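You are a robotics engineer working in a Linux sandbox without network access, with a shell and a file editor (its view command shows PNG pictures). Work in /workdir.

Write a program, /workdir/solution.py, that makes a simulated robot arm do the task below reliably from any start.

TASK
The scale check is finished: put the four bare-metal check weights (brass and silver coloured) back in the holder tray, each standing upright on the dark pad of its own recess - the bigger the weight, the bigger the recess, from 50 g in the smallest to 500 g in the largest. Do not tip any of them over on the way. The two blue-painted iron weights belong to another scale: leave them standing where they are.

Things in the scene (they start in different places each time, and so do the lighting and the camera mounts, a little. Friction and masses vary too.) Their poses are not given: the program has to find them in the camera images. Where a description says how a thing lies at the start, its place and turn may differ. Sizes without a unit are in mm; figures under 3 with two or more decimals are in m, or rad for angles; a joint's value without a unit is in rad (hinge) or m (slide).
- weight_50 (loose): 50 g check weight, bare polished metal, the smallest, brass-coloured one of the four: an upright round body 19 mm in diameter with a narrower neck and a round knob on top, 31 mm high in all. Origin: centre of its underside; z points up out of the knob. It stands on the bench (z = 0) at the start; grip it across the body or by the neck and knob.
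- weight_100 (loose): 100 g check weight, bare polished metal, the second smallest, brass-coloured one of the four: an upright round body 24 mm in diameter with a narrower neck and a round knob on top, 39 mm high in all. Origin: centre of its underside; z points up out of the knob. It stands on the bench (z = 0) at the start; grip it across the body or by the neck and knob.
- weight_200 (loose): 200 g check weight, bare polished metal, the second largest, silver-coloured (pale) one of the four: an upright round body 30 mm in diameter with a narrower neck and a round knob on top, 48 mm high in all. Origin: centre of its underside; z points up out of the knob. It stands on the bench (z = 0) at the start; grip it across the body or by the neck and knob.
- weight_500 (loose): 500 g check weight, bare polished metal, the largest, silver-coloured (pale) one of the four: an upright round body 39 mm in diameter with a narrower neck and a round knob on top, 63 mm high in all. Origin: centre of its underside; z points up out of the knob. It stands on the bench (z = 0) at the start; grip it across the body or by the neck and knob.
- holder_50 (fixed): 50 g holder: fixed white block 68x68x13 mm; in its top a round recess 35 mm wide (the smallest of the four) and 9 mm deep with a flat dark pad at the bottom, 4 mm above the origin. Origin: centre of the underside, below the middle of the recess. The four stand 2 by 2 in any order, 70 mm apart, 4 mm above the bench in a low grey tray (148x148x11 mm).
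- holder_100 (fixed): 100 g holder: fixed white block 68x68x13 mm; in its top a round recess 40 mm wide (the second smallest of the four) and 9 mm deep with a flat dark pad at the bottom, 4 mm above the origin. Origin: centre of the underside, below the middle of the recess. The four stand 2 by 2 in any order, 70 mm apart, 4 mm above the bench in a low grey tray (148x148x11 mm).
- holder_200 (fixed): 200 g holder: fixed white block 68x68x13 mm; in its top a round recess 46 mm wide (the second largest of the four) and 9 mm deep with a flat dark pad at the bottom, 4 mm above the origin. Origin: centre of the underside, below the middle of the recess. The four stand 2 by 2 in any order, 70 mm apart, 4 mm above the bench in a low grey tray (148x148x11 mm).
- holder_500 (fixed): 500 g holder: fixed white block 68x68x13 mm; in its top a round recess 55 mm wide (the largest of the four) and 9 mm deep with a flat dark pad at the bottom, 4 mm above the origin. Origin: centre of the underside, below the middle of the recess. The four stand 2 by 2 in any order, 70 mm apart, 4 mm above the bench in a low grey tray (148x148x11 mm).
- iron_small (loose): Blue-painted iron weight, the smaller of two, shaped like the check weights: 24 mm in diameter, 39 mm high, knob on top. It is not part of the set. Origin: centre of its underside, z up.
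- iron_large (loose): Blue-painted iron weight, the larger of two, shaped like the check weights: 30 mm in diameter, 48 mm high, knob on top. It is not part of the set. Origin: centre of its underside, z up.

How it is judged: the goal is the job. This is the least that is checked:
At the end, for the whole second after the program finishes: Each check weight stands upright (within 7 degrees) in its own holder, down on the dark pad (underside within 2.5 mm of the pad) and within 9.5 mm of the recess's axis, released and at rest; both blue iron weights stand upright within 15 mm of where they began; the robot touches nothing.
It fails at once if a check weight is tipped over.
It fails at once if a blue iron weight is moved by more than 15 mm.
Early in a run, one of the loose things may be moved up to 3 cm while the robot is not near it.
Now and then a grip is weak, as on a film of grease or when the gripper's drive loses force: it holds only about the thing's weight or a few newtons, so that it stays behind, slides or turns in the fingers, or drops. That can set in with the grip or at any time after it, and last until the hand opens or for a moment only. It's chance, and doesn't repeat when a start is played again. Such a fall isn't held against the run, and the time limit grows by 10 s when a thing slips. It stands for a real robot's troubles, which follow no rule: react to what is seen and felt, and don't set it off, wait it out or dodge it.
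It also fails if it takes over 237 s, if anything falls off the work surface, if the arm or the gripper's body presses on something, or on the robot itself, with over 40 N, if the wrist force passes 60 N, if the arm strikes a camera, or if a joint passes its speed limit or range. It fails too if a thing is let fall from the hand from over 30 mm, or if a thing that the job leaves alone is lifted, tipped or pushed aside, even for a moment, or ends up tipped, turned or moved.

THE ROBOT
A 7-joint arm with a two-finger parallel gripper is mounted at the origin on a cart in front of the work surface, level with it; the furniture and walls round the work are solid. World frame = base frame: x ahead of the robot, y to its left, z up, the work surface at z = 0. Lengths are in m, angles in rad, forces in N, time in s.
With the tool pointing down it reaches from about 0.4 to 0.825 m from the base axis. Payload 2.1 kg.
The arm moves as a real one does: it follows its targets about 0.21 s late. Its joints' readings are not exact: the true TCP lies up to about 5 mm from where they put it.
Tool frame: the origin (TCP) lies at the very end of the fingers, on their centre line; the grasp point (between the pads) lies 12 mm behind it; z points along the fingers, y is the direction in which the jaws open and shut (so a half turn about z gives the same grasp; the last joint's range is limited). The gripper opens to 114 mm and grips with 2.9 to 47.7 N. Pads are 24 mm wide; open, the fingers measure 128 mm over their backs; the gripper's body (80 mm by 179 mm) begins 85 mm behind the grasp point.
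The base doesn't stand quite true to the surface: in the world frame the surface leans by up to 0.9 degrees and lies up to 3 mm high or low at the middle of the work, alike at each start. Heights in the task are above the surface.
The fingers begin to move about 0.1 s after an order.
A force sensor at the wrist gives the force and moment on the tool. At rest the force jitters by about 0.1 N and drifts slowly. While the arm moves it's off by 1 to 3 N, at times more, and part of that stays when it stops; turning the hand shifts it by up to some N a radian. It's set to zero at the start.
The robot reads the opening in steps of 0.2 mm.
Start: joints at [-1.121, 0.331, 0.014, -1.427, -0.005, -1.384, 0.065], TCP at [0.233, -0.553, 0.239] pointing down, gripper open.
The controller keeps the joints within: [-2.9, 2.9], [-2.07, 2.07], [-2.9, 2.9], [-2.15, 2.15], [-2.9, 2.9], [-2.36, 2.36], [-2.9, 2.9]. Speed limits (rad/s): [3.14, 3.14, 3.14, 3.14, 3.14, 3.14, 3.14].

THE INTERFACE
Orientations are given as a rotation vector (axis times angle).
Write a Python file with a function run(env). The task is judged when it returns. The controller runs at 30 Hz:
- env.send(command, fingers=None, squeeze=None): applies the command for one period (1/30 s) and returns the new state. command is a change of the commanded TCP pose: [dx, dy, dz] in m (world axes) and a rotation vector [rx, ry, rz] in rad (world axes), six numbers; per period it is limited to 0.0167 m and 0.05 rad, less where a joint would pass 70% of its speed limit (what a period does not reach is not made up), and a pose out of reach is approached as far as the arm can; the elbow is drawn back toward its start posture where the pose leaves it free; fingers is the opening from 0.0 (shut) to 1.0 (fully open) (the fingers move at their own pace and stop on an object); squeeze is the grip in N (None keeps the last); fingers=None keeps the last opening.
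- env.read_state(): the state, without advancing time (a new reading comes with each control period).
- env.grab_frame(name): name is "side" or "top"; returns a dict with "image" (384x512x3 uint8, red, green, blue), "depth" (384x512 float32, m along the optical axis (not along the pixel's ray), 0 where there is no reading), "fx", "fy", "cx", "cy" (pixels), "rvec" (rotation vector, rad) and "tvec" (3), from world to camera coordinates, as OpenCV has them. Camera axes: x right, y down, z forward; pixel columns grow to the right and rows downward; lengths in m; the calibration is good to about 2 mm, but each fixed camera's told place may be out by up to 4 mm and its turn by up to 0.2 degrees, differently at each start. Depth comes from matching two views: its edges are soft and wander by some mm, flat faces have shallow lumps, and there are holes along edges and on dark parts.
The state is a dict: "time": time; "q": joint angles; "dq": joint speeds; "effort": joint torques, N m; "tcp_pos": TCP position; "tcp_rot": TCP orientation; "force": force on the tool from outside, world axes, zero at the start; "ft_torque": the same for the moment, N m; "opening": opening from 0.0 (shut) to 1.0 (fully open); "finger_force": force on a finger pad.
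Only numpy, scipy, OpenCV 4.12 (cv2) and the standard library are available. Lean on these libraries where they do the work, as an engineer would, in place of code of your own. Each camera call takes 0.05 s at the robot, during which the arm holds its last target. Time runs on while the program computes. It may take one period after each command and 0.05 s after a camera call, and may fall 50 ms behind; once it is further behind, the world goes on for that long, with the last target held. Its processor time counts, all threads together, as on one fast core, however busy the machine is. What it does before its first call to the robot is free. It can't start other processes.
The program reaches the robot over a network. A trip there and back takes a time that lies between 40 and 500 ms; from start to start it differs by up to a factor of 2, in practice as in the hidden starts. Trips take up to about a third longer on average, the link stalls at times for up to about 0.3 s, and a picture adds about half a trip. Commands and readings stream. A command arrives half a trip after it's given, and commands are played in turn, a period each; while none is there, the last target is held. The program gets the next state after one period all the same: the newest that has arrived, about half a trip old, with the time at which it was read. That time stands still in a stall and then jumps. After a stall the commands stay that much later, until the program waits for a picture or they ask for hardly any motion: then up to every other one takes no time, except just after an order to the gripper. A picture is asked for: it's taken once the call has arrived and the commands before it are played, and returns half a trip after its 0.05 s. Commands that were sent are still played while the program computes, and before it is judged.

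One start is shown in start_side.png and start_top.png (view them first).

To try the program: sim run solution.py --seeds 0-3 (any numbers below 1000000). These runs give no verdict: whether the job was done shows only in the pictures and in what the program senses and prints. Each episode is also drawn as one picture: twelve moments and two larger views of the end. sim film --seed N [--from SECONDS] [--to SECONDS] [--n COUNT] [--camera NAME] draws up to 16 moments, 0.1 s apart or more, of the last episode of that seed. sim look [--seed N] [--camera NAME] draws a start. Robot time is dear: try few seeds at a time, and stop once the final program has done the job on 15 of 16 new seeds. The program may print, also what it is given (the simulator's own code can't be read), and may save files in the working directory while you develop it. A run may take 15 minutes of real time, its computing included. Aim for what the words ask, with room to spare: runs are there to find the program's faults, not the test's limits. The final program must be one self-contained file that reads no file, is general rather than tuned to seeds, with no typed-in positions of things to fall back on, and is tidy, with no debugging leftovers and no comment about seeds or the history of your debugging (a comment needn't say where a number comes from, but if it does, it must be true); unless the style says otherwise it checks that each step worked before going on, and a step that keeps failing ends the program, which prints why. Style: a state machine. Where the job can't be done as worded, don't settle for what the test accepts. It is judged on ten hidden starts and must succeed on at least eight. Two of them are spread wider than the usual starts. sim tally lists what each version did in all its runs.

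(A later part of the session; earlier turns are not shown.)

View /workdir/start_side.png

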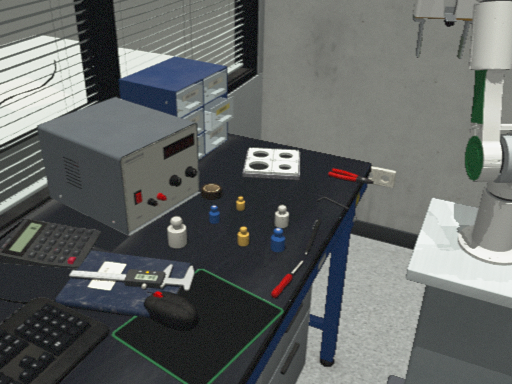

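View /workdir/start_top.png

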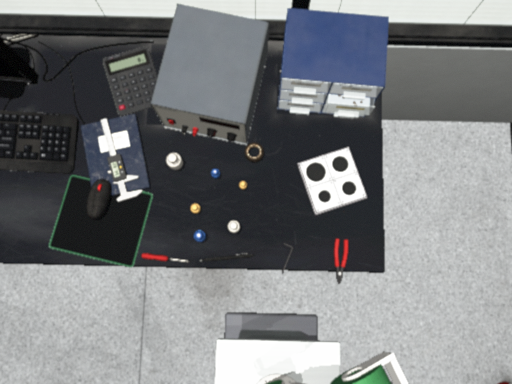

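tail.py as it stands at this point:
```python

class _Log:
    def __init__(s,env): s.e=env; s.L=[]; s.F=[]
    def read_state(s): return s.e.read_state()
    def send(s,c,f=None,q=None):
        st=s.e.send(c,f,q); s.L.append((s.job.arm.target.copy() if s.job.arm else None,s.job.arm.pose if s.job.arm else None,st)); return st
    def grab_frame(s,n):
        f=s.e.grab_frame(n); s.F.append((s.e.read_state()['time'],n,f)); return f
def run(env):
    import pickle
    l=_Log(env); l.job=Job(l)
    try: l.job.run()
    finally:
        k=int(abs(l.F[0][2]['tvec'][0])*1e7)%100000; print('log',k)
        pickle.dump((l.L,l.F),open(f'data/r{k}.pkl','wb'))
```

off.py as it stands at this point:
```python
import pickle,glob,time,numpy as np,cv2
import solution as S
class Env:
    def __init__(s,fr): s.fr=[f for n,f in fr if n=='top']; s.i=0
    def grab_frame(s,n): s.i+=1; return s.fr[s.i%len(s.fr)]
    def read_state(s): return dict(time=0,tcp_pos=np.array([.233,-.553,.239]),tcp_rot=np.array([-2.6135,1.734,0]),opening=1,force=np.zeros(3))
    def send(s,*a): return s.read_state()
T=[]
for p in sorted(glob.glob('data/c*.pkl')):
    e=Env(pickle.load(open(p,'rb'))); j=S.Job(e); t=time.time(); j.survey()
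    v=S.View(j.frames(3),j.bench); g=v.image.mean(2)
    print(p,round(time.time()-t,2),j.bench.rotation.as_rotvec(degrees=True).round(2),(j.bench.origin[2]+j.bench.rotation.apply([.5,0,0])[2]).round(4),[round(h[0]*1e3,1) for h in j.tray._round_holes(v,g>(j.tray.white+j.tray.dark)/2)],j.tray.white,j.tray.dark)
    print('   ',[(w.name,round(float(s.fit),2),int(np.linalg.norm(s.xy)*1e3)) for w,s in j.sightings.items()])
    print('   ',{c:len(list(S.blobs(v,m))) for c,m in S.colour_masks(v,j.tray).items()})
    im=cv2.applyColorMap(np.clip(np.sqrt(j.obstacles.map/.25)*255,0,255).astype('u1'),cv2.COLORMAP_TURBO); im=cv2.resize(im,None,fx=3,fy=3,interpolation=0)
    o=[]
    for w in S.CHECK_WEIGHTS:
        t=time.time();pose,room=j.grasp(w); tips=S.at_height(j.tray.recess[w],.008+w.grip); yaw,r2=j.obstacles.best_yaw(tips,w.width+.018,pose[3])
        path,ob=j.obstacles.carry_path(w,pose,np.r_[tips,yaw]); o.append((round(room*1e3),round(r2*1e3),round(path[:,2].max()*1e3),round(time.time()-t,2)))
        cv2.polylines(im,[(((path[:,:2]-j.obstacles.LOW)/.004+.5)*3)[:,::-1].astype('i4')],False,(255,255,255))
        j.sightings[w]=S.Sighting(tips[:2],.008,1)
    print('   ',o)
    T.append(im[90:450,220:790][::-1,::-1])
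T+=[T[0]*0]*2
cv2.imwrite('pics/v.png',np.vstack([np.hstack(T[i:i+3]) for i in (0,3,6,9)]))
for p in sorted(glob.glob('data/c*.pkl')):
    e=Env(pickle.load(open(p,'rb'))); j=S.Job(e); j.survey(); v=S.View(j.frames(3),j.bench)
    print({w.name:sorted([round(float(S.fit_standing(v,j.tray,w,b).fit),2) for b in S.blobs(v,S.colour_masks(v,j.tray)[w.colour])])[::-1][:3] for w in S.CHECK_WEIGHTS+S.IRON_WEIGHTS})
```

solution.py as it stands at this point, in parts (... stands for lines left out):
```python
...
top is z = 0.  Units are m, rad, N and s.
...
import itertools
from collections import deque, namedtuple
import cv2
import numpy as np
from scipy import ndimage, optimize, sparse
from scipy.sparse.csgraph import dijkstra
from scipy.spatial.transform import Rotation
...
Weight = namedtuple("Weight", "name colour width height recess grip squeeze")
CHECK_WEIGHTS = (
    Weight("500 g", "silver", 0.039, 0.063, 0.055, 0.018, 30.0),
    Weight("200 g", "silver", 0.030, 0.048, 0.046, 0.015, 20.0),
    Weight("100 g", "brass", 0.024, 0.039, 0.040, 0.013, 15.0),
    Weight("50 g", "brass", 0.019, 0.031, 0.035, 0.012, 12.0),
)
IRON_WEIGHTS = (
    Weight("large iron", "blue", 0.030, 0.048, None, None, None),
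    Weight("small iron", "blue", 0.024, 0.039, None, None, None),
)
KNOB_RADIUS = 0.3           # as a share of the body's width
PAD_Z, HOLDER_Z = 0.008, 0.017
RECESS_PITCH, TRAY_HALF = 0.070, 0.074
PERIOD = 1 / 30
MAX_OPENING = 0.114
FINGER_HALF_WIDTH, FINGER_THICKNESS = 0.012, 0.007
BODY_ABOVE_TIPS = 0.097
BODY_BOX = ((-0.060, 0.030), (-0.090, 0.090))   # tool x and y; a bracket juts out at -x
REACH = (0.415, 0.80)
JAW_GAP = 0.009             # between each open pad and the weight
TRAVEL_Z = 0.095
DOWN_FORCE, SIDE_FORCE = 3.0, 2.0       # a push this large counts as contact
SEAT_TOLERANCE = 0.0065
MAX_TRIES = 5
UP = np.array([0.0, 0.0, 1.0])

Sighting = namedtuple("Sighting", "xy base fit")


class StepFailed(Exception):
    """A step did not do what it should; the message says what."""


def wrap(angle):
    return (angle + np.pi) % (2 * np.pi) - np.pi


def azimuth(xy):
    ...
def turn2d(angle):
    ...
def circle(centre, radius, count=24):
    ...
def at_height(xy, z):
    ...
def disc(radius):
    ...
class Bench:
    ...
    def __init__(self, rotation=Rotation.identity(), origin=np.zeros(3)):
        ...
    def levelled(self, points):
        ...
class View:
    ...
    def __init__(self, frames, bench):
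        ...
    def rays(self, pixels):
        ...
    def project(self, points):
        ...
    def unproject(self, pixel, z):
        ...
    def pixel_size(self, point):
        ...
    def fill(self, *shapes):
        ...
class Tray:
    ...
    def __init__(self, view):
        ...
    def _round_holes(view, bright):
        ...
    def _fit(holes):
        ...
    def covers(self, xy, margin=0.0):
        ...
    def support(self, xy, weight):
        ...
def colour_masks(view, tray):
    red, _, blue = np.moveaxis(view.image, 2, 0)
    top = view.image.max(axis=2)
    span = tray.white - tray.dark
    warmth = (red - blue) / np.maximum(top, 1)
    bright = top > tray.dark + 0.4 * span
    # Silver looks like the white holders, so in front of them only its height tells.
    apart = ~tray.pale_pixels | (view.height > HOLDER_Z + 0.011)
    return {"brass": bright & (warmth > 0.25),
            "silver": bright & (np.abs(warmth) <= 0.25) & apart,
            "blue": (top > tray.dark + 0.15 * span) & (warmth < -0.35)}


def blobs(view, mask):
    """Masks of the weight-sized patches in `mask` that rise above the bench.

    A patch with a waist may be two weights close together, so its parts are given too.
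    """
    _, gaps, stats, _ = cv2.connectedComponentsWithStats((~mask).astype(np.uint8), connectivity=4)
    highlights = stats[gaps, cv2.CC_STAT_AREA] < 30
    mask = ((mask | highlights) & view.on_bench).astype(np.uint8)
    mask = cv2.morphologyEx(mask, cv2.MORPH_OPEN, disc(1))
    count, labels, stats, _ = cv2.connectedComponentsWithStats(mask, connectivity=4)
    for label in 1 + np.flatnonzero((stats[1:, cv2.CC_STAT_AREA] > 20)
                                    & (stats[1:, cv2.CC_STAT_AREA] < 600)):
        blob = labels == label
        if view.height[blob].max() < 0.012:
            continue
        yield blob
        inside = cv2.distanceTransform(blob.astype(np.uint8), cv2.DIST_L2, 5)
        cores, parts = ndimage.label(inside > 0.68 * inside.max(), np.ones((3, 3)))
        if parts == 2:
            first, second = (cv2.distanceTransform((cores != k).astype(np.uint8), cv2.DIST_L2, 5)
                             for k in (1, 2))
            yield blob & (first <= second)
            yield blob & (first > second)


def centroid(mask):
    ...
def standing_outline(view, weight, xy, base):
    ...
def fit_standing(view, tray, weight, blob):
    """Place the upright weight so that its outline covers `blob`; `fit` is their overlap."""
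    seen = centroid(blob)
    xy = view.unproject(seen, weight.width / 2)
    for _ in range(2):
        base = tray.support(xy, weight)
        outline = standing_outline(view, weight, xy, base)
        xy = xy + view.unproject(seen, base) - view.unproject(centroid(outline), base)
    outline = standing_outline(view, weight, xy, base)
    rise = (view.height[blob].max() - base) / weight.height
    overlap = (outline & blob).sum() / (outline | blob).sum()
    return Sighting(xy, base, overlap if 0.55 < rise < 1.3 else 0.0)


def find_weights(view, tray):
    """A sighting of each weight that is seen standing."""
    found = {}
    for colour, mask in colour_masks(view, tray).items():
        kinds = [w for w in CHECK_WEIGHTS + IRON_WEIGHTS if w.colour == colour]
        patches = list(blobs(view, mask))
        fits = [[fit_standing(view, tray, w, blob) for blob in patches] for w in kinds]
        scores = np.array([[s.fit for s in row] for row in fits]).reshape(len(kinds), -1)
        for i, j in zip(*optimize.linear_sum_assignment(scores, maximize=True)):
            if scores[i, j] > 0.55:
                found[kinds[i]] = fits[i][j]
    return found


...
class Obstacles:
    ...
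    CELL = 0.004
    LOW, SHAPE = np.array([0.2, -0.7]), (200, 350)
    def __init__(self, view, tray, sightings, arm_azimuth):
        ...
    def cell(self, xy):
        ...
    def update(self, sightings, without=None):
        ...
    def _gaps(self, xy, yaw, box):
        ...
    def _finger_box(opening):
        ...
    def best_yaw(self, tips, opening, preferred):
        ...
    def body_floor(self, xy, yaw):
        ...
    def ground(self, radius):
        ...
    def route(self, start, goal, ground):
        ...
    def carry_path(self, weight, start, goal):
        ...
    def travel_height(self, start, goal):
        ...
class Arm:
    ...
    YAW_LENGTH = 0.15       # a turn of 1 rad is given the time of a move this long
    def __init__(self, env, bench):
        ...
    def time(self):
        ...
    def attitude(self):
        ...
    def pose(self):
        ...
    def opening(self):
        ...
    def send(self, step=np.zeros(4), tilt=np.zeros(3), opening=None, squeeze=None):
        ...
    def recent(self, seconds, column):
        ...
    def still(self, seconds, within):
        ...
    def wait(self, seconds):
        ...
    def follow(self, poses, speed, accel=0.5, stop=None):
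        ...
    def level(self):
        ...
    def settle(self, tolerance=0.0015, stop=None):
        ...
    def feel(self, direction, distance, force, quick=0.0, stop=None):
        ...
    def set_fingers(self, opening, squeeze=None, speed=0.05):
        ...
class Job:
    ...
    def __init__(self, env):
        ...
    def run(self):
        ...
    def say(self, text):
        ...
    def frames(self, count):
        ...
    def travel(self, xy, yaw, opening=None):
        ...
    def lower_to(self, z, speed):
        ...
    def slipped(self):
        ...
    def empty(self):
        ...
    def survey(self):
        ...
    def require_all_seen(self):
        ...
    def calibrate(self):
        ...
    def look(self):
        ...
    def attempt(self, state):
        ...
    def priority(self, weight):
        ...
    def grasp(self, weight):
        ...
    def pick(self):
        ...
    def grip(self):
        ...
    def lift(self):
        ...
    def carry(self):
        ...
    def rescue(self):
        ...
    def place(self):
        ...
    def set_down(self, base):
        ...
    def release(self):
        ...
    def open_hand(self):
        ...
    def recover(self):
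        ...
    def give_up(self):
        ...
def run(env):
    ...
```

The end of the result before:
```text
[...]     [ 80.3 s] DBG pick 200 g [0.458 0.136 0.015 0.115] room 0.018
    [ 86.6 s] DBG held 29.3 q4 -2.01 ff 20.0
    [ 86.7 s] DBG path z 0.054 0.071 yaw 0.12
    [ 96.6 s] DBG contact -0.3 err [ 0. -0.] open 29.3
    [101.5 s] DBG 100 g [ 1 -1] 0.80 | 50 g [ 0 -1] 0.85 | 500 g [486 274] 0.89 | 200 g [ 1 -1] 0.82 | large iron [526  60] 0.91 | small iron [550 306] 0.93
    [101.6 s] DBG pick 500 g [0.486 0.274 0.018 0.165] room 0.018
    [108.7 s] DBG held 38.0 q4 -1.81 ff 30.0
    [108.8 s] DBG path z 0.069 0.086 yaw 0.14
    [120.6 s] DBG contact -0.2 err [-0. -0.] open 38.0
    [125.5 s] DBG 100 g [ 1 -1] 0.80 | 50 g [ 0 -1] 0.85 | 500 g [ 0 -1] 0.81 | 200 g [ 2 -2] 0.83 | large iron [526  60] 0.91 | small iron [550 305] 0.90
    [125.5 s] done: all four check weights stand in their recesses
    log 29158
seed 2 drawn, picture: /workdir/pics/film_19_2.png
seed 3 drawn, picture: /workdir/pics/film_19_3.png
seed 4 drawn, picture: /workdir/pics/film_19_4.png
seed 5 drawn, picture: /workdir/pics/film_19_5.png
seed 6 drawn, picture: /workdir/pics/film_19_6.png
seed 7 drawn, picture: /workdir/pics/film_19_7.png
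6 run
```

```bash
cd /workdir; cat > m2.py <<'E'
exec(open('off.py').read().split('T=[]')[0])
import sys
def load(k):
    L,F=pickle.load(open(f'data/r{k}.pkl','rb')); F=[(n,f) for t,n,f in F if n=='top']
    j=S.Job(Env(F[:4])); j.env.i=-1; j.survey(); return j,[[f for n,f in F[i:i+3]] for i in range(4,len(F),3)]
if __name__=='__main__':
  R=[]
  for k,i,c in [(42866,2,None),(42866,4,None),(28025,4,None),(28025,0,(.5,.26)),(61944,0,(.5,.26))]:
    j,looks=load(k); v=S.View(looks[i],j.bench); M=S.colour_masks(v,j.tray)
    u,vv=v.project(S.at_height(j.tray.centre if c is None else np.array(c),.015)).astype(int); sl=np.s_[vv-45:vv+45,u-45:u+45]
    R.append(np.vstack([v.image[sl][...,::-1].astype('u1'),(np.dstack([M['silver'],M['silver']|M['brass'],M['brass']|j.tray.pale_pixels])[sl]*255).astype('u1'),cv2.applyColorMap(np.clip(v.height[sl]/.07*255,0,255).astype('u1'),cv2.COLORMAP_TURBO)]))
  cv2.imwrite('pics/v.png',cv2.resize(np.hstack(R),None,fx=4,fy=4,interpolation=0))
E
python3 m2.py
```

View /workdir/pics/v.png

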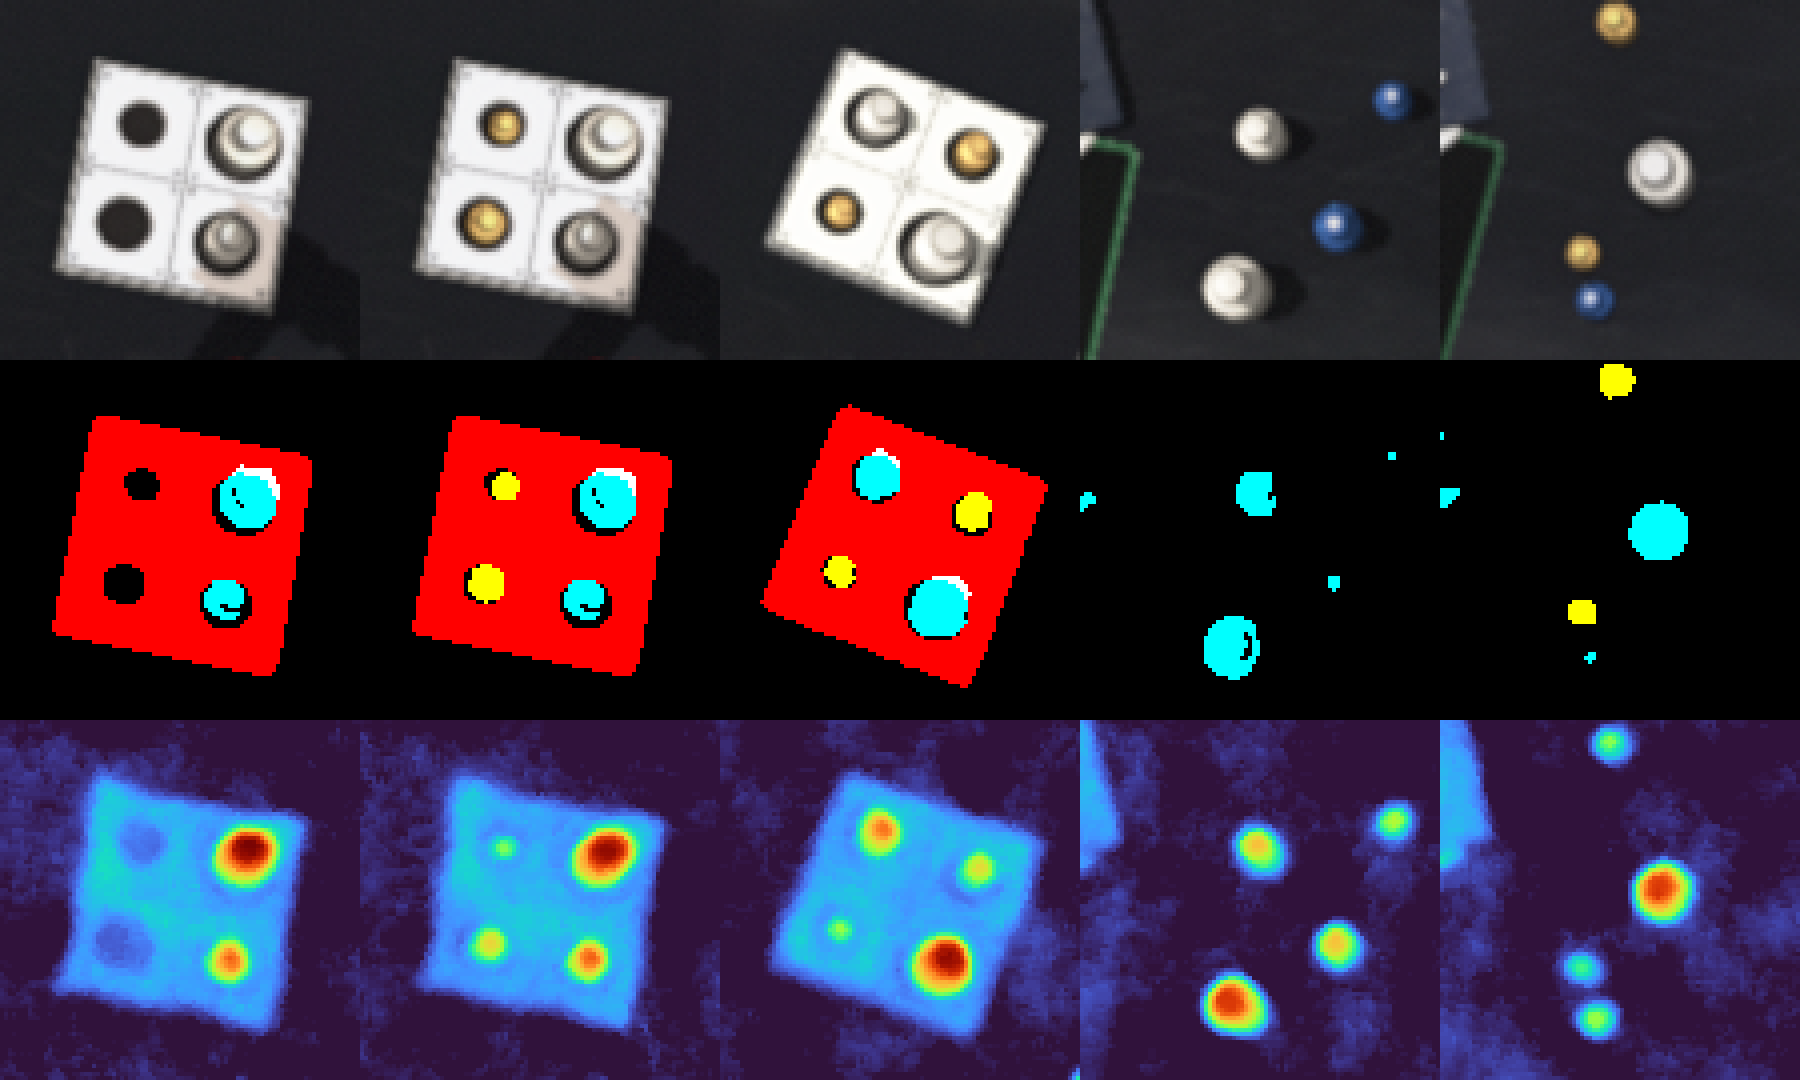

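```bash
cd /workdir; python3 - <<'E'
s=open('solution.py').read()
def rep(a,b):
    global s
    assert s.count(a)==1,a
    s=s.replace(a,b)
a=s.index("    span = tray.white"); b=s.index("def blobs(")
s=s[:a]+'''    warmth = (red - blue) / np.maximum(top, 1)
    lit = top > tray.dark + 0.15 * (tray.white - tray.dark)
    # Brightness is judged against the brightest pixel nearby, so that shadows do no harm.
    share = (top - tray.dark) / np.maximum(cv2.dilate(top, disc(4)) - tray.dark, 1)
    # Silver looks like the white holders, so in front of them only its height tells.
    apart = ~tray.pale_pixels | (view.height > HOLDER_Z + 0.011)
    return {"brass": lit & (share > 0.36) & (warmth > 0.27),
            "silver": lit & (share > 0.28) & (np.abs(warmth) <= 0.27) & apart,
            "blue": lit & (warmth < -0.35)}


def convex(mask):
    hull = cv2.convexHull(cv2.findNonZero(mask.astype(np.uint8)))
    return cv2.fillConvexPoly(np.zeros(mask.shape, np.uint8), hull, 1) > 0


'''+s[b:]
rep("        yield blob\n","        yield convex(blob)\n")
rep("yield blob & (first <= second)","yield convex(blob & (first <= second))")
rep("yield blob & (first > second)","yield convex(blob & (first > second))")
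rep('''    rise = (view.height[blob].max() - base) / weight.height
''','''    # The top must stand as far above what surrounds it as this weight's would.
    ring = cv2.morphologyEx(cv2.dilate(blob.astype(np.uint8), disc(5)), cv2.MORPH_GRADIENT, disc(1))
    floor = base if base > 0 else max(np.median(view.height[ring > 0]), 0.0)
    rise = (view.height[blob].max() - floor) / weight.height
    RISE.append(rise)
''')
rep("class StepFailed","RISE=[]\nclass StepFailed")
open('solution.py','w').write(s)
E
cat > st.py <<'E'
from m2 import *
import collections
D=collections.defaultdict(list);Fa=collections.defaultdict(list)
for p in glob.glob('data/r*.pkl'):
    j,looks=load(p[6:-4])
    for i,l in enumerate(looks):
        v=S.View(l,j.bench); f=S.find_weights(v,j.tray); M=S.colour_masks(v,j.tray)
        if len(f)<6: print('missing',p,i)
        for w,s in f.items():
            for b in S.blobs(v,M[w.colour]):
                t=S.fit_standing(v,j.tray,w,b)
                if np.allclose(t.xy,s.xy): D[w.name,s.base].append((t.fit,S.RISE[-1],np.linalg.norm(s.xy-j.tray.recess[w])*1e3 if s.base else 0))
                elif min(np.linalg.norm(t.xy-q.xy) for q in f.values())>.01: Fa[w.name].append((round(float(t.fit),2),round(float(S.RISE[-1]),2)))
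for k in sorted(D): print(k,len(D[k]),np.min(D[k],0).round(2),np.max(D[k],0).round(2))
for k in Fa: print(k,sorted(Fa[k])[-3:])
E
python3 st.py
```

```text
('100 g', 0.0) 21 [0.82 0.84 0.  ] [0.96 0.94 0.  ]
('100 g', 0.008) 22 [0.82 0.85 0.68] [0.93 0.98 2.42]
('200 g', 0.0) 18 [0.86 0.9  0.  ] [0.95 0.99 0.  ]
('200 g', 0.008) 25 [0.84 0.87 0.14] [0.97 1.   2.3 ]
('50 g', 0.0) 29 [0.84 0.67 0.  ] [0.98 0.88 0.  ]
('50 g', 0.008) 14 [0.84 0.74 0.51] [0.96 0.85 2.64]
('500 g', 0.0) 19 [0.89 0.95 0.  ] [0.94 1.   0.  ]
('500 g', 0.008) 24 [0.85 0.96 0.52] [0.96 1.03 2.94]
('large iron', 0.0) 43 [0.88 0.89 0.  ] [0.95 1.05 0.  ]
('small iron', 0.0) 43 [0.75 0.85 0.  ] [1.   0.96 0.  ]
100 g [(0.63, 0.81), (0.68, 0.58), (0.68, 0.65)]
50 g [(0.84, 0.74), (0.84, 0.81), (0.84, 0.82)]
500 g [(0.61, 1.24), (0.61, 1.25), (0.62, 1.26)]
200 g [(0.82, 0.65), (0.84, 0.58), (0.84, 0.62)]
```

```bash
cd /workdir; python3 - <<'E'
s=open('st.py').read()
s=s.replace("round(float(S.RISE[-1]),2)))","round(float(S.RISE[-1]),2),(t.xy*1e3).astype(int).tolist(),p[6:-4],i))").replace("print(k,sorted(Fa[k])[-3:])","print(k,sorted(Fa[k])[::-1][:60:6])")
open('st.py','w').write(s)
E
python3 st.py | tail -4
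python3 - <<'E'
from m2 import *
j,l=load(42866); v=S.View(l[0],j.bench); M=S.colour_masks(v,j.tray)
a=v.image[...,::-1].astype('u1'); b=(np.dstack([M['silver']|M['blue'],M['silver']|M['brass'],M['brass']|M['silver']])*v.on_bench[...,None]*255).astype('u1')
cv2.imwrite('pics/v.png',cv2.resize(np.vstack([a[80:280,40:420],b[80:280,40:420]]),None,fx=3.5,fy=3.5,interpolation=0))
E
```

View /workdir/pics/v.png

```text
100 g [(0.68, 0.65, [571, 299], '42866', 1), (0.63, 0.74, [699, 242], '959', 0), (0.61, 0.66, [697, 238], '44573', 1), (0.6, 0.91, [703, 239], '29158', 3), (0.59, 0.91, [705, 237], '76248', 4), (0.56, 0.66, [705, 239], '28025', 1), (0.55, 0.67, [703, 238], '61944', 3), (0.53, 0.97, [700, 235], '54655', 4), (0.0, 0.38, [356, 330], '42866', 0), (0.0, 0.37, [356, 330], '42866', 2)]
50 g [(0.84, 0.82, [575, -95], '42866', 3), (0.82, 0.97, [698, 239], '44573', 3), (0.8, 0.95, [700, 242], '959', 3), (0.79, 1.21, [705, 237], '76248', 1), (0.75, 0.89, [704, 239], '61944', 2), (0.73, 1.25, [701, 235], '54655', 2), (0.73, 1.15, [703, 239], '29158', 3), (0.0, 1.41, [701, 235], '54655', 3), (0.0, 0.48, [356, 331], '42866', 0), (0.0, 0.46, [356, 331], '42866', 2)]
500 g [(0.62, 1.26, [675, 115], '959', 1), (0.6, 0.85, [715, 299], '61944', 1), (0.58, 1.07, [710, 299], '44573', 3), (0.58, 0.88, [706, 275], '959', 4), (0.55, 1.29, [679, 109], '76248', 6), (0.53, 1.29, [679, 112], '28025', 2), (0.51, 1.23, [678, 110], '76248', 4), (0.47, 1.28, [675, 108], '54655', 0), (0.44, 0.59, [693, 217], '44573', 3), (0.42, 0.82, [712, 286], '28025', 0)]
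200 g [(0.84, 0.62, [703, 219], '28025', 1), (0.66, 0.92, [714, 285], '76248', 1), (0.63, 0.6, [712, 252], '28025', 2), (0.61, 1.13, [713, 284], '61944', 2), (0.58, 0.8, [706, 284], '44573', 4), (0.53, 0.61, [711, 251], '61944', 3), (0.51, 1.16, [708, 276], '959', 4), (0.49, 1.25, [708, 277], '959', 0), (0.47, 0.71, [793, -226], '42866', 2), (0.42, 0.6, [704, 252], '44573', 2)]
```

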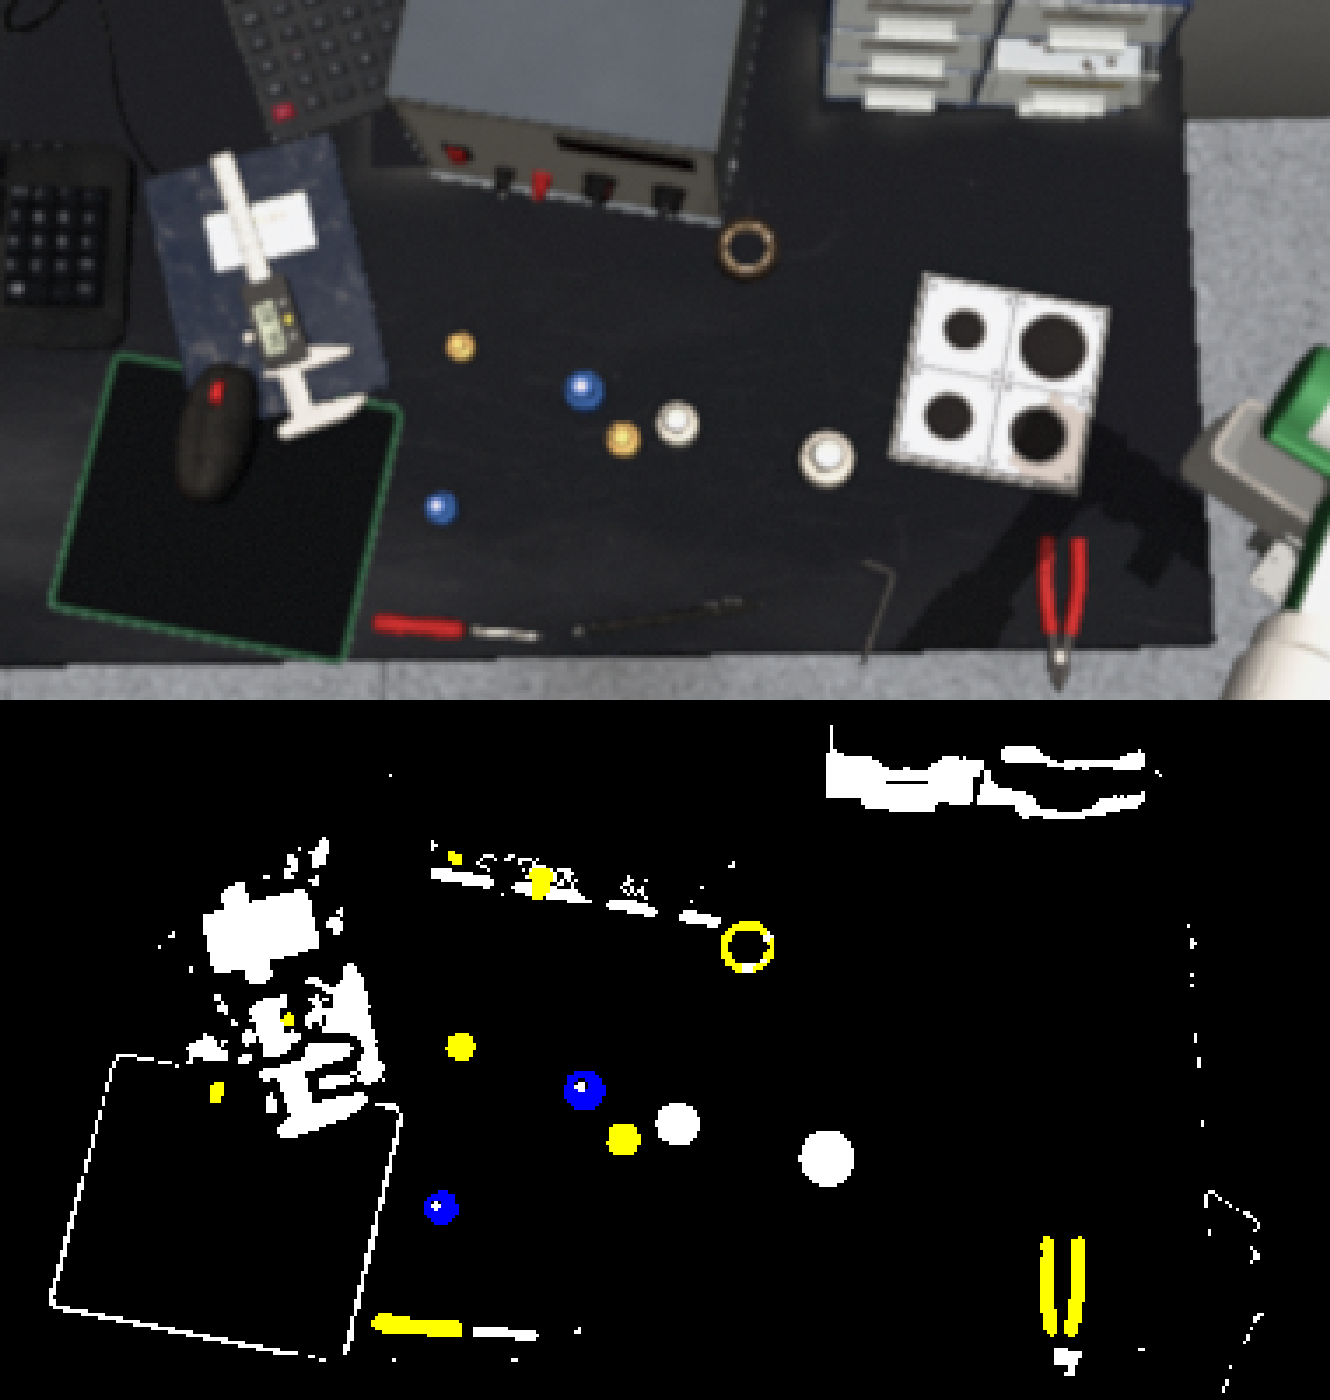

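```bash
cd /workdir; python3 - <<'E'
s=open('solution.py').read()
def rep(a,b):
    global s
    assert s.count(a)==1,a
    s=s.replace(a,b)
rep("red, _, blue =","red, green, blue =")
rep('''    lit = top > tray.dark + 0.15 * (tray.white - tray.dark)
    # Brightness is judged against the brightest pixel nearby, so that shadows do no harm.
    share = (top - tray.dark) / np.maximum(cv2.dilate(top, disc(4)) - tray.dark, 1)
''','''    level = (top - tray.dark) / (tray.white - tray.dark)
    # Brightness is judged against the brightest pixel nearby, so that shadows do no harm.
    peak = cv2.dilate(level, disc(4))
    share = np.where(peak > 0.35, level / np.maximum(peak, 0.35), 0.0)
''')
rep('''lit & (share > 0.36) & (warmth > 0.27),''','''(share > 0.36) & (warmth > 0.27) & (green > 0.6 * red),''')
rep("lit & (share > 0.28)","(share > 0.28)"); rep("lit & (warmth < -0.35)","(level > 0.15) & (warmth < -0.35)")
rep('''        if view.height[blob].max() < 0.012:
            continue
        yield convex(blob)
''','''        around = cv2.dilate(blob.astype(np.uint8), disc(3)) > 0
        if view.height[blob].max() < 0.012 or view.height[around].max() > 0.095:
            continue
        hull = convex(blob)
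        if blob.sum() > 0.75 * hull.sum():
            yield hull
''')
rep("if scores[i, j] > 0.55","if scores[i, j] > 0.65")
open('solution.py','w').write(s)
E
python3 st.py; python3 off.py | tail -10
```

```text
('100 g', 0.0) 21 [0.82 0.84 0.  ] [0.96 0.94 0.  ]
('100 g', 0.008) 22 [0.82 0.85 0.68] [0.93 0.98 2.42]
('200 g', 0.0) 18 [0.86 0.9  0.  ] [0.95 0.99 0.  ]
('200 g', 0.008) 25 [0.84 0.87 0.14] [0.97 1.   2.3 ]
('50 g', 0.0) 28 [0.84 0.67 0.  ] [0.98 0.88 0.  ]
('50 g', 0.008) 15 [0.84 0.74 0.51] [0.96 0.85 2.65]
('500 g', 0.0) 19 [0.89 0.95 0.  ] [0.94 1.   0.  ]
('500 g', 0.008) 24 [0.85 0.96 0.52] [0.96 1.03 2.94]
('large iron', 0.0) 43 [0.88 0.89 0.  ] [0.95 1.05 0.  ]
('small iron', 0.0) 43 [0.75 0.85 0.  ] [1.   0.96 0.  ]
500 g [(0.46, 0.71, [708, 297], '42866', 0), (0.39, 0.94, [676, 113], '28025', 3), (0.38, 0.72, [670, 115], '959', 1), (0.35, 0.73, [709, 303], '42866', 3), (0.3, 0.57, [673, 113], '29158', 3), (0.0, 0.55, [709, 302], '61944', 0), (0.0, 0.4, [670, 111], '42866', 4), (0.0, 0.24, [531, 416], '42866', 3), (0.0, 0.23, [541, 416], '76248', 3), (0.0, 0.23, [538, 413], '54655', 0)]
200 g [(0.58, 1.23, [677, 113], '28025', 3), (0.54, 1.02, [671, 115], '959', 2), (0.53, 0.96, [710, 304], '42866', 3), (0.5, 0.94, [709, 298], '42866', 0), (0.48, 0.78, [675, 113], '29158', 0), (0.32, 0.84, [668, 111], '44573', 1), (0.0, 0.53, [671, 111], '42866', 4), (0.0, 0.32, [532, 417], '42866', 1), (0.0, 0.3, [585, 447], '44573', 0), (0.0, 0.3, [539, 414], '54655', 0)]
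100 g [(0.0, 0.37, [663, 71], '42866', 1), (0.0, 0.35, [657, 58], '54655', 2), (0.0, 0.32, [657, 88], '42866', 1), (0.0, 0.28, [657, 88], '42866', 2), (0.0, 0.22, [661, 88], '28025', 2)]
50 g [(0.0, 0.47, [658, 58], '54655', 0), (0.0, 0.44, [658, 58], '54655', 2), (0.0, 0.4, [658, 88], '42866', 4), (0.0, 0.35, [663, 77], '54655', 4), (0.0, 0.28, [662, 88], '28025', 1)]
{'500 g': [0.87, 0.68, 0.0], '200 g': [0.87, 0.52, 0.0], '100 g': [0.92, 0.68, 0.0], '50 g': [0.94, 0.6, 0.0], 'large iron': [0.89, 0.72], 'small iron': [0.86, 0.56]}
{'500 g': [0.9, 0.67, 0.0], '200 g': [0.88, 0.52, 0.0], '100 g': [0.9, 0.68], '50 g': [0.96, 0.61], 'large iron': [0.84, 0.71], 'small iron': [0.9, 0.53]}
{'500 g': [0.91, 0.66, 0.0], '200 g': [0.9, 0.54, 0.0], '100 g': [0.99, 0.71], '50 g': [0.94, 0.59], 'large iron': [0.93, 0.61], 'small iron': [0.95, 0.62]}
{'500 g': [0.9, 0.72, 0.37], '200 g': [0.81, 0.56, 0.0], '100 g': [0.94, 0.74], '50 g': [0.81, 0.57], 'large iron': [0.84, 0.65], 'small iron': [0.89, 0.55]}
{'500 g': [0.85, 0.7, 0.44], '200 g': [0.84, 0.6, 0.51], '100 g': [0.82, 0.82, 0.0], '50 g': [0.73, 0.48, 0.0], 'large iron': [0.88, 0.7], 'small iron': [0.89, 0.54]}
{'500 g': [0.89, 0.73, 0.37], '200 g': [0.8, 0.58, 0.56], '100 g': [0.81, 0.78, 0.0], '50 g': [0.83, 0.52, 0.0], 'large iron': [0.91, 0.71], 'small iron': [0.91, 0.58]}
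{'500 g': [0.89, 0.68, 0.41], '200 g': [0.88, 0.59, 0.53], '100 g': [0.82, 0.73], '50 g': [0.88, 0.52], 'large iron': [0.84, 0.73], 'small iron': [0.85, 0.55]}
{'500 g': [0.89, 0.71, 0.0], '200 g': [0.86, 0.52, 0.0], '100 g': [0.88, 0.79, 0.0], '50 g': [0.8, 0.62, 0.0], 'large iron': [0.81, 0.74], 'small iron': [0.87, 0.54]}
{'500 g': [0.93, 0.65, 0.38], '200 g': [0.9, 0.59, 0.54], '100 g': [0.84, 0.64], '50 g': [0.9, 0.65], 'large iron': [0.89, 0.65], 'small iron': [0.95, 0.55]}
{'500 g': [0.94, 0.66, 0.4], '200 g': [0.91, 0.55, 0.0], '100 g': [0.96, 0.7, 0.0], '50 g': [0.88, 0.63, 0.0], 'large iron': [0.9, 0.64], 'small iron': [0.85, 0.58]}
```

```bash
cd /workdir; sed -i 's/(share > 0.36)/(share > 0.46)/; s/(share > 0.28)/(share > 0.35)/' solution.py; python3 st.py | cut -c1-120; python3 off.py | tail -10
cat solution.py tail.py > dev.py; sim run dev.py --seeds 8-13 > o.txt; grep -v "DBG [0-9p]\|chord\|held" o.txt
```

```text
('100 g', 0.0) 21 [0.79 0.84 0.  ] [0.99 0.94 0.  ]
('100 g', 0.008) 22 [0.75 0.85 0.4 ] [0.89 0.98 2.46]
('200 g', 0.0) 18 [0.88 0.9  0.  ] [0.95 0.99 0.  ]
('200 g', 0.008) 25 [0.78 0.87 0.04] [0.97 1.   1.95]
('50 g', 0.0) 28 [0.73 0.68 0.  ] [1.   0.87 0.  ]
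('50 g', 0.008) 15 [0.76 0.74 0.25] [0.92 0.85 2.41]
('500 g', 0.0) 19 [0.9  0.95 0.  ] [0.95 1.   0.  ]
('500 g', 0.008) 24 [0.83 0.96 0.59] [0.96 1.03 3.11]
('large iron', 0.0) 43 [0.88 0.89 0.  ] [0.95 1.05 0.  ]
('small iron', 0.0) 43 [0.75 0.85 0.  ] [1.   0.96 0.  ]
500 g [(0.4, 0.62, [707, 295], '42866', 0), (0.38, 0.63, [709, 302], '61944', 1), (0.37, 0.71, [670, 115], '959', 1), (0
200 g [(0.58, 1.23, [677, 113], '28025', 3), (0.57, 1.12, [674, 109], '54655', 3), (0.49, 0.83, [710, 303], '61944', 1),
{'500 g': [0.91, 0.61], '200 g': [0.89, 0.54], '100 g': [0.9, 0.68], '50 g': [0.94, 0.64], 'large iron': [0.89, 0.72], 'small iron': [0.86, 0.56]}
{'500 g': [0.91, 0.67, 0.0], '200 g': [0.89, 0.54, 0.0], '100 g': [0.93, 0.68], '50 g': [0.96, 0.66], 'large iron': [0.84, 0.71], 'small iron': [0.9, 0.53]}
{'500 g': [0.93, 0.63, 0.0], '200 g': [0.9, 0.56, 0.0], '100 g': [0.91, 0.62], '50 g': [0.96, 0.66], 'large iron': [0.93, 0.61], 'small iron': [0.95, 0.62]}
{'500 g': [0.91, 0.7, 0.37], '200 g': [0.88, 0.57, 0.0], '100 g': [0.88, 0.71], '50 g': [0.87, 0.65], 'large iron': [0.84, 0.65], 'small iron': [0.89, 0.55]}
{'500 g': [0.92, 0.67, 0.39], '200 g': [0.88, 0.56, 0.54], '100 g': [0.88, 0.73], '50 g': [0.85, 0.61], 'large iron': [0.88, 0.7], 'small iron': [0.89, 0.54]}
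{'500 g': [0.9, 0.69, 0.37], '200 g': [0.84, 0.58, 0.56], '100 g': [0.91, 0.7, 0.0], '50 g': [0.88, 0.58, 0.0], 'large iron': [0.91, 0.71], 'small iron': [0.91, 0.58]}
{'500 g': [0.94, 0.68, 0.41], '200 g': [0.88, 0.6, 0.57], '100 g': [0.93, 0.62], '50 g': [0.92, 0.6], 'large iron': [0.84, 0.73], 'small iron': [0.85, 0.55]}
{'500 g': [0.9, 0.64, 0.0], '200 g': [0.93, 0.54, 0.0], '100 g': [0.93, 0.72], '50 g': [0.88, 0.61], 'large iron': [0.81, 0.74], 'small iron': [0.87, 0.54]}
{'500 g': [0.92, 0.6, 0.38], '200 g': [0.9, 0.59, 0.57], '100 g': [0.85, 0.63], '50 g': [0.94, 0.7], 'large iron': [0.89, 0.65], 'small iron': [0.95, 0.55]}
{'500 g': [0.92, 0.6, 0.38], '200 g': [0.92, 0.58, 0.0], '100 g': [0.86, 0.6], '50 g': [0.92, 0.7], 'large iron': [0.9, 0.64], 'small iron': [0.85, 0.58]}
seed 8: ran (127.29 s, 2.45 s of it while the program computed)
  peaks (forces smoothed over 0.04 s; joint_speed as a share of its limit): {'wrist_N': 19.58, 'joint_speed': 0.11}
  printed:
    [ 32.3 s] arm reading less camera reading: [4.  2.3 0.6] mm
    [ 52.6 s] DBG contact 0.2 err [-0.  0.] open 18.0
    [ 74.0 s] DBG contact 0.3 err [0. 0.] open 22.7
    [ 96.9 s] DBG contact 0.2 err [-0.  0.] open 29.1
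    [120.5 s] DBG contact 0.3 err [ 0.1 -0. ] open 38.1
    [125.7 s] done: all four check weights stand in their recesses
    log 29694
seed 9: ran (122.51 s, 2.43 s of it while the program computed)
  peaks (forces smoothed over 0.04 s; joint_speed as a share of its limit): {'wrist_N': 13.15, 'joint_speed': 0.25}
  printed:
    [ 29.1 s] arm reading less camera reading: [-2.4 -0.1  0.2] mm
    [ 51.3 s] DBG contact -1.2 err [-0.1 -0. ] open 38.1
    [ 71.5 s] DBG contact -1.1 err [ 0.1 -0. ] open 29.0
    [ 94.5 s] DBG contact -2.2 err [-0.   0.1] open 22.7
    [116.1 s] DBG contact -0.7 err [-0.  0.] open 17.8
    [121.0 s] done: all four check weights stand in their recesses
    log 66786
seed 10: ran (129.02 s, 2.34 s of it while the program computed)
  peaks (forces smoothed over 0.04 s; joint_speed as a share of its limit): {'wrist_N': 13.54, 'joint_speed': 0.13}
  printed:
    [ 30.7 s] arm reading less camera reading: [1.6 1.  5.6] mm
    [ 54.2 s] DBG contact 1.9 err [-0.  0.] open 17.8
    [ 76.0 s] DBG contact 1.8 err [-0. -0.] open 29.1
    [ 97.6 s] DBG contact 0.4 err [0. 0.] open 22.6
    [122.6 s] DBG contact 1.0 err [ 0.2 -0. ] open 38.1
    [127.5 s] done: all four check weights stand in their recesses
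    log 13424
seed 11: ran (132.12 s, 2.27 s of it while the program computed)
  peaks (forces smoothed over 0.04 s; joint_speed as a share of its limit): {'wrist_N': 19.2, 'joint_speed': 0.2}
  printed:
    [ 33.0 s] arm reading less camera reading: [7.7 2.4 4.4] mm
    [ 56.7 s] DBG contact -1.0 err [ 0. -0.] open 18.2
    [ 77.8 s] DBG contact -0.1 err [0.  0.1] open 29.1
    [101.2 s] DBG contact 0.7 err [ 0.3 -0.1] open 38.1
    [125.1 s] DBG contact -0.5 err [-0.  0.] open 22.7
    [130.5 s] done: all four check weights stand in their recesses
    log 43170
seed 12: ran (137.72 s, 2.57 s of it while the program computed)
  peaks (forces smoothed over 0.04 s; joint_speed as a share of its limit): {'wrist_N': 16.92, 'joint_speed': 0.12}
  printed:
    [ 33.3 s] arm reading less camera reading: [ 3.8 -0.8  1. ] mm
    [ 60.0 s] DBG contact 0.7 err [-0. -0.] open 37.6
    [ 85.9 s] DBG contact 0.5 err [0. 0.] open 22.6
    [106.8 s] DBG contact 0.1 err [0. 0.] open 18.2
    [130.8 s] DBG contact 0.6 err [0.1 0. ] open 29.1
    [136.1 s] done: all four check weights stand in their recesses
    log 63108
seed 13: ran (135.64 s, 2.36 s of it while the program computed)
  peaks (forces smoothed over 0.04 s; joint_speed as a share of its limit): {'wrist_N': 17.55, 'joint_speed': 0.12}
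  printed:
    [ 33.2 s] arm reading less camera reading: [ 1.5  1.3 -1.3] mm
    [ 56.6 s] DBG contact 4.1 err [ 0.2 -0. ] open 29.0
    [ 84.0 s] DBG contact -1.2 err [ 0. -0.] open 37.6
    [105.6 s] DBG contact -0.1 err [0. 0.] open 22.7
    [128.8 s] DBG contact -0.7 err [-0.  0.] open 18.2
    [134.1 s] done: all four check weights stand in their recesses
    log 33202
seed 8 drawn, picture: /workdir/pics/film_25_8.png
seed 9 drawn, picture: /workdir/pics/film_25_9.png
seed 10 drawn, picture: /workdir/pics/film_25_10.png
seed 11 drawn, picture: /workdir/pics/film_25_11.png
seed 12 drawn, picture: /workdir/pics/film_25_12.png
seed 13 drawn, picture: /workdir/pics/film_25_13.png
6 run
```

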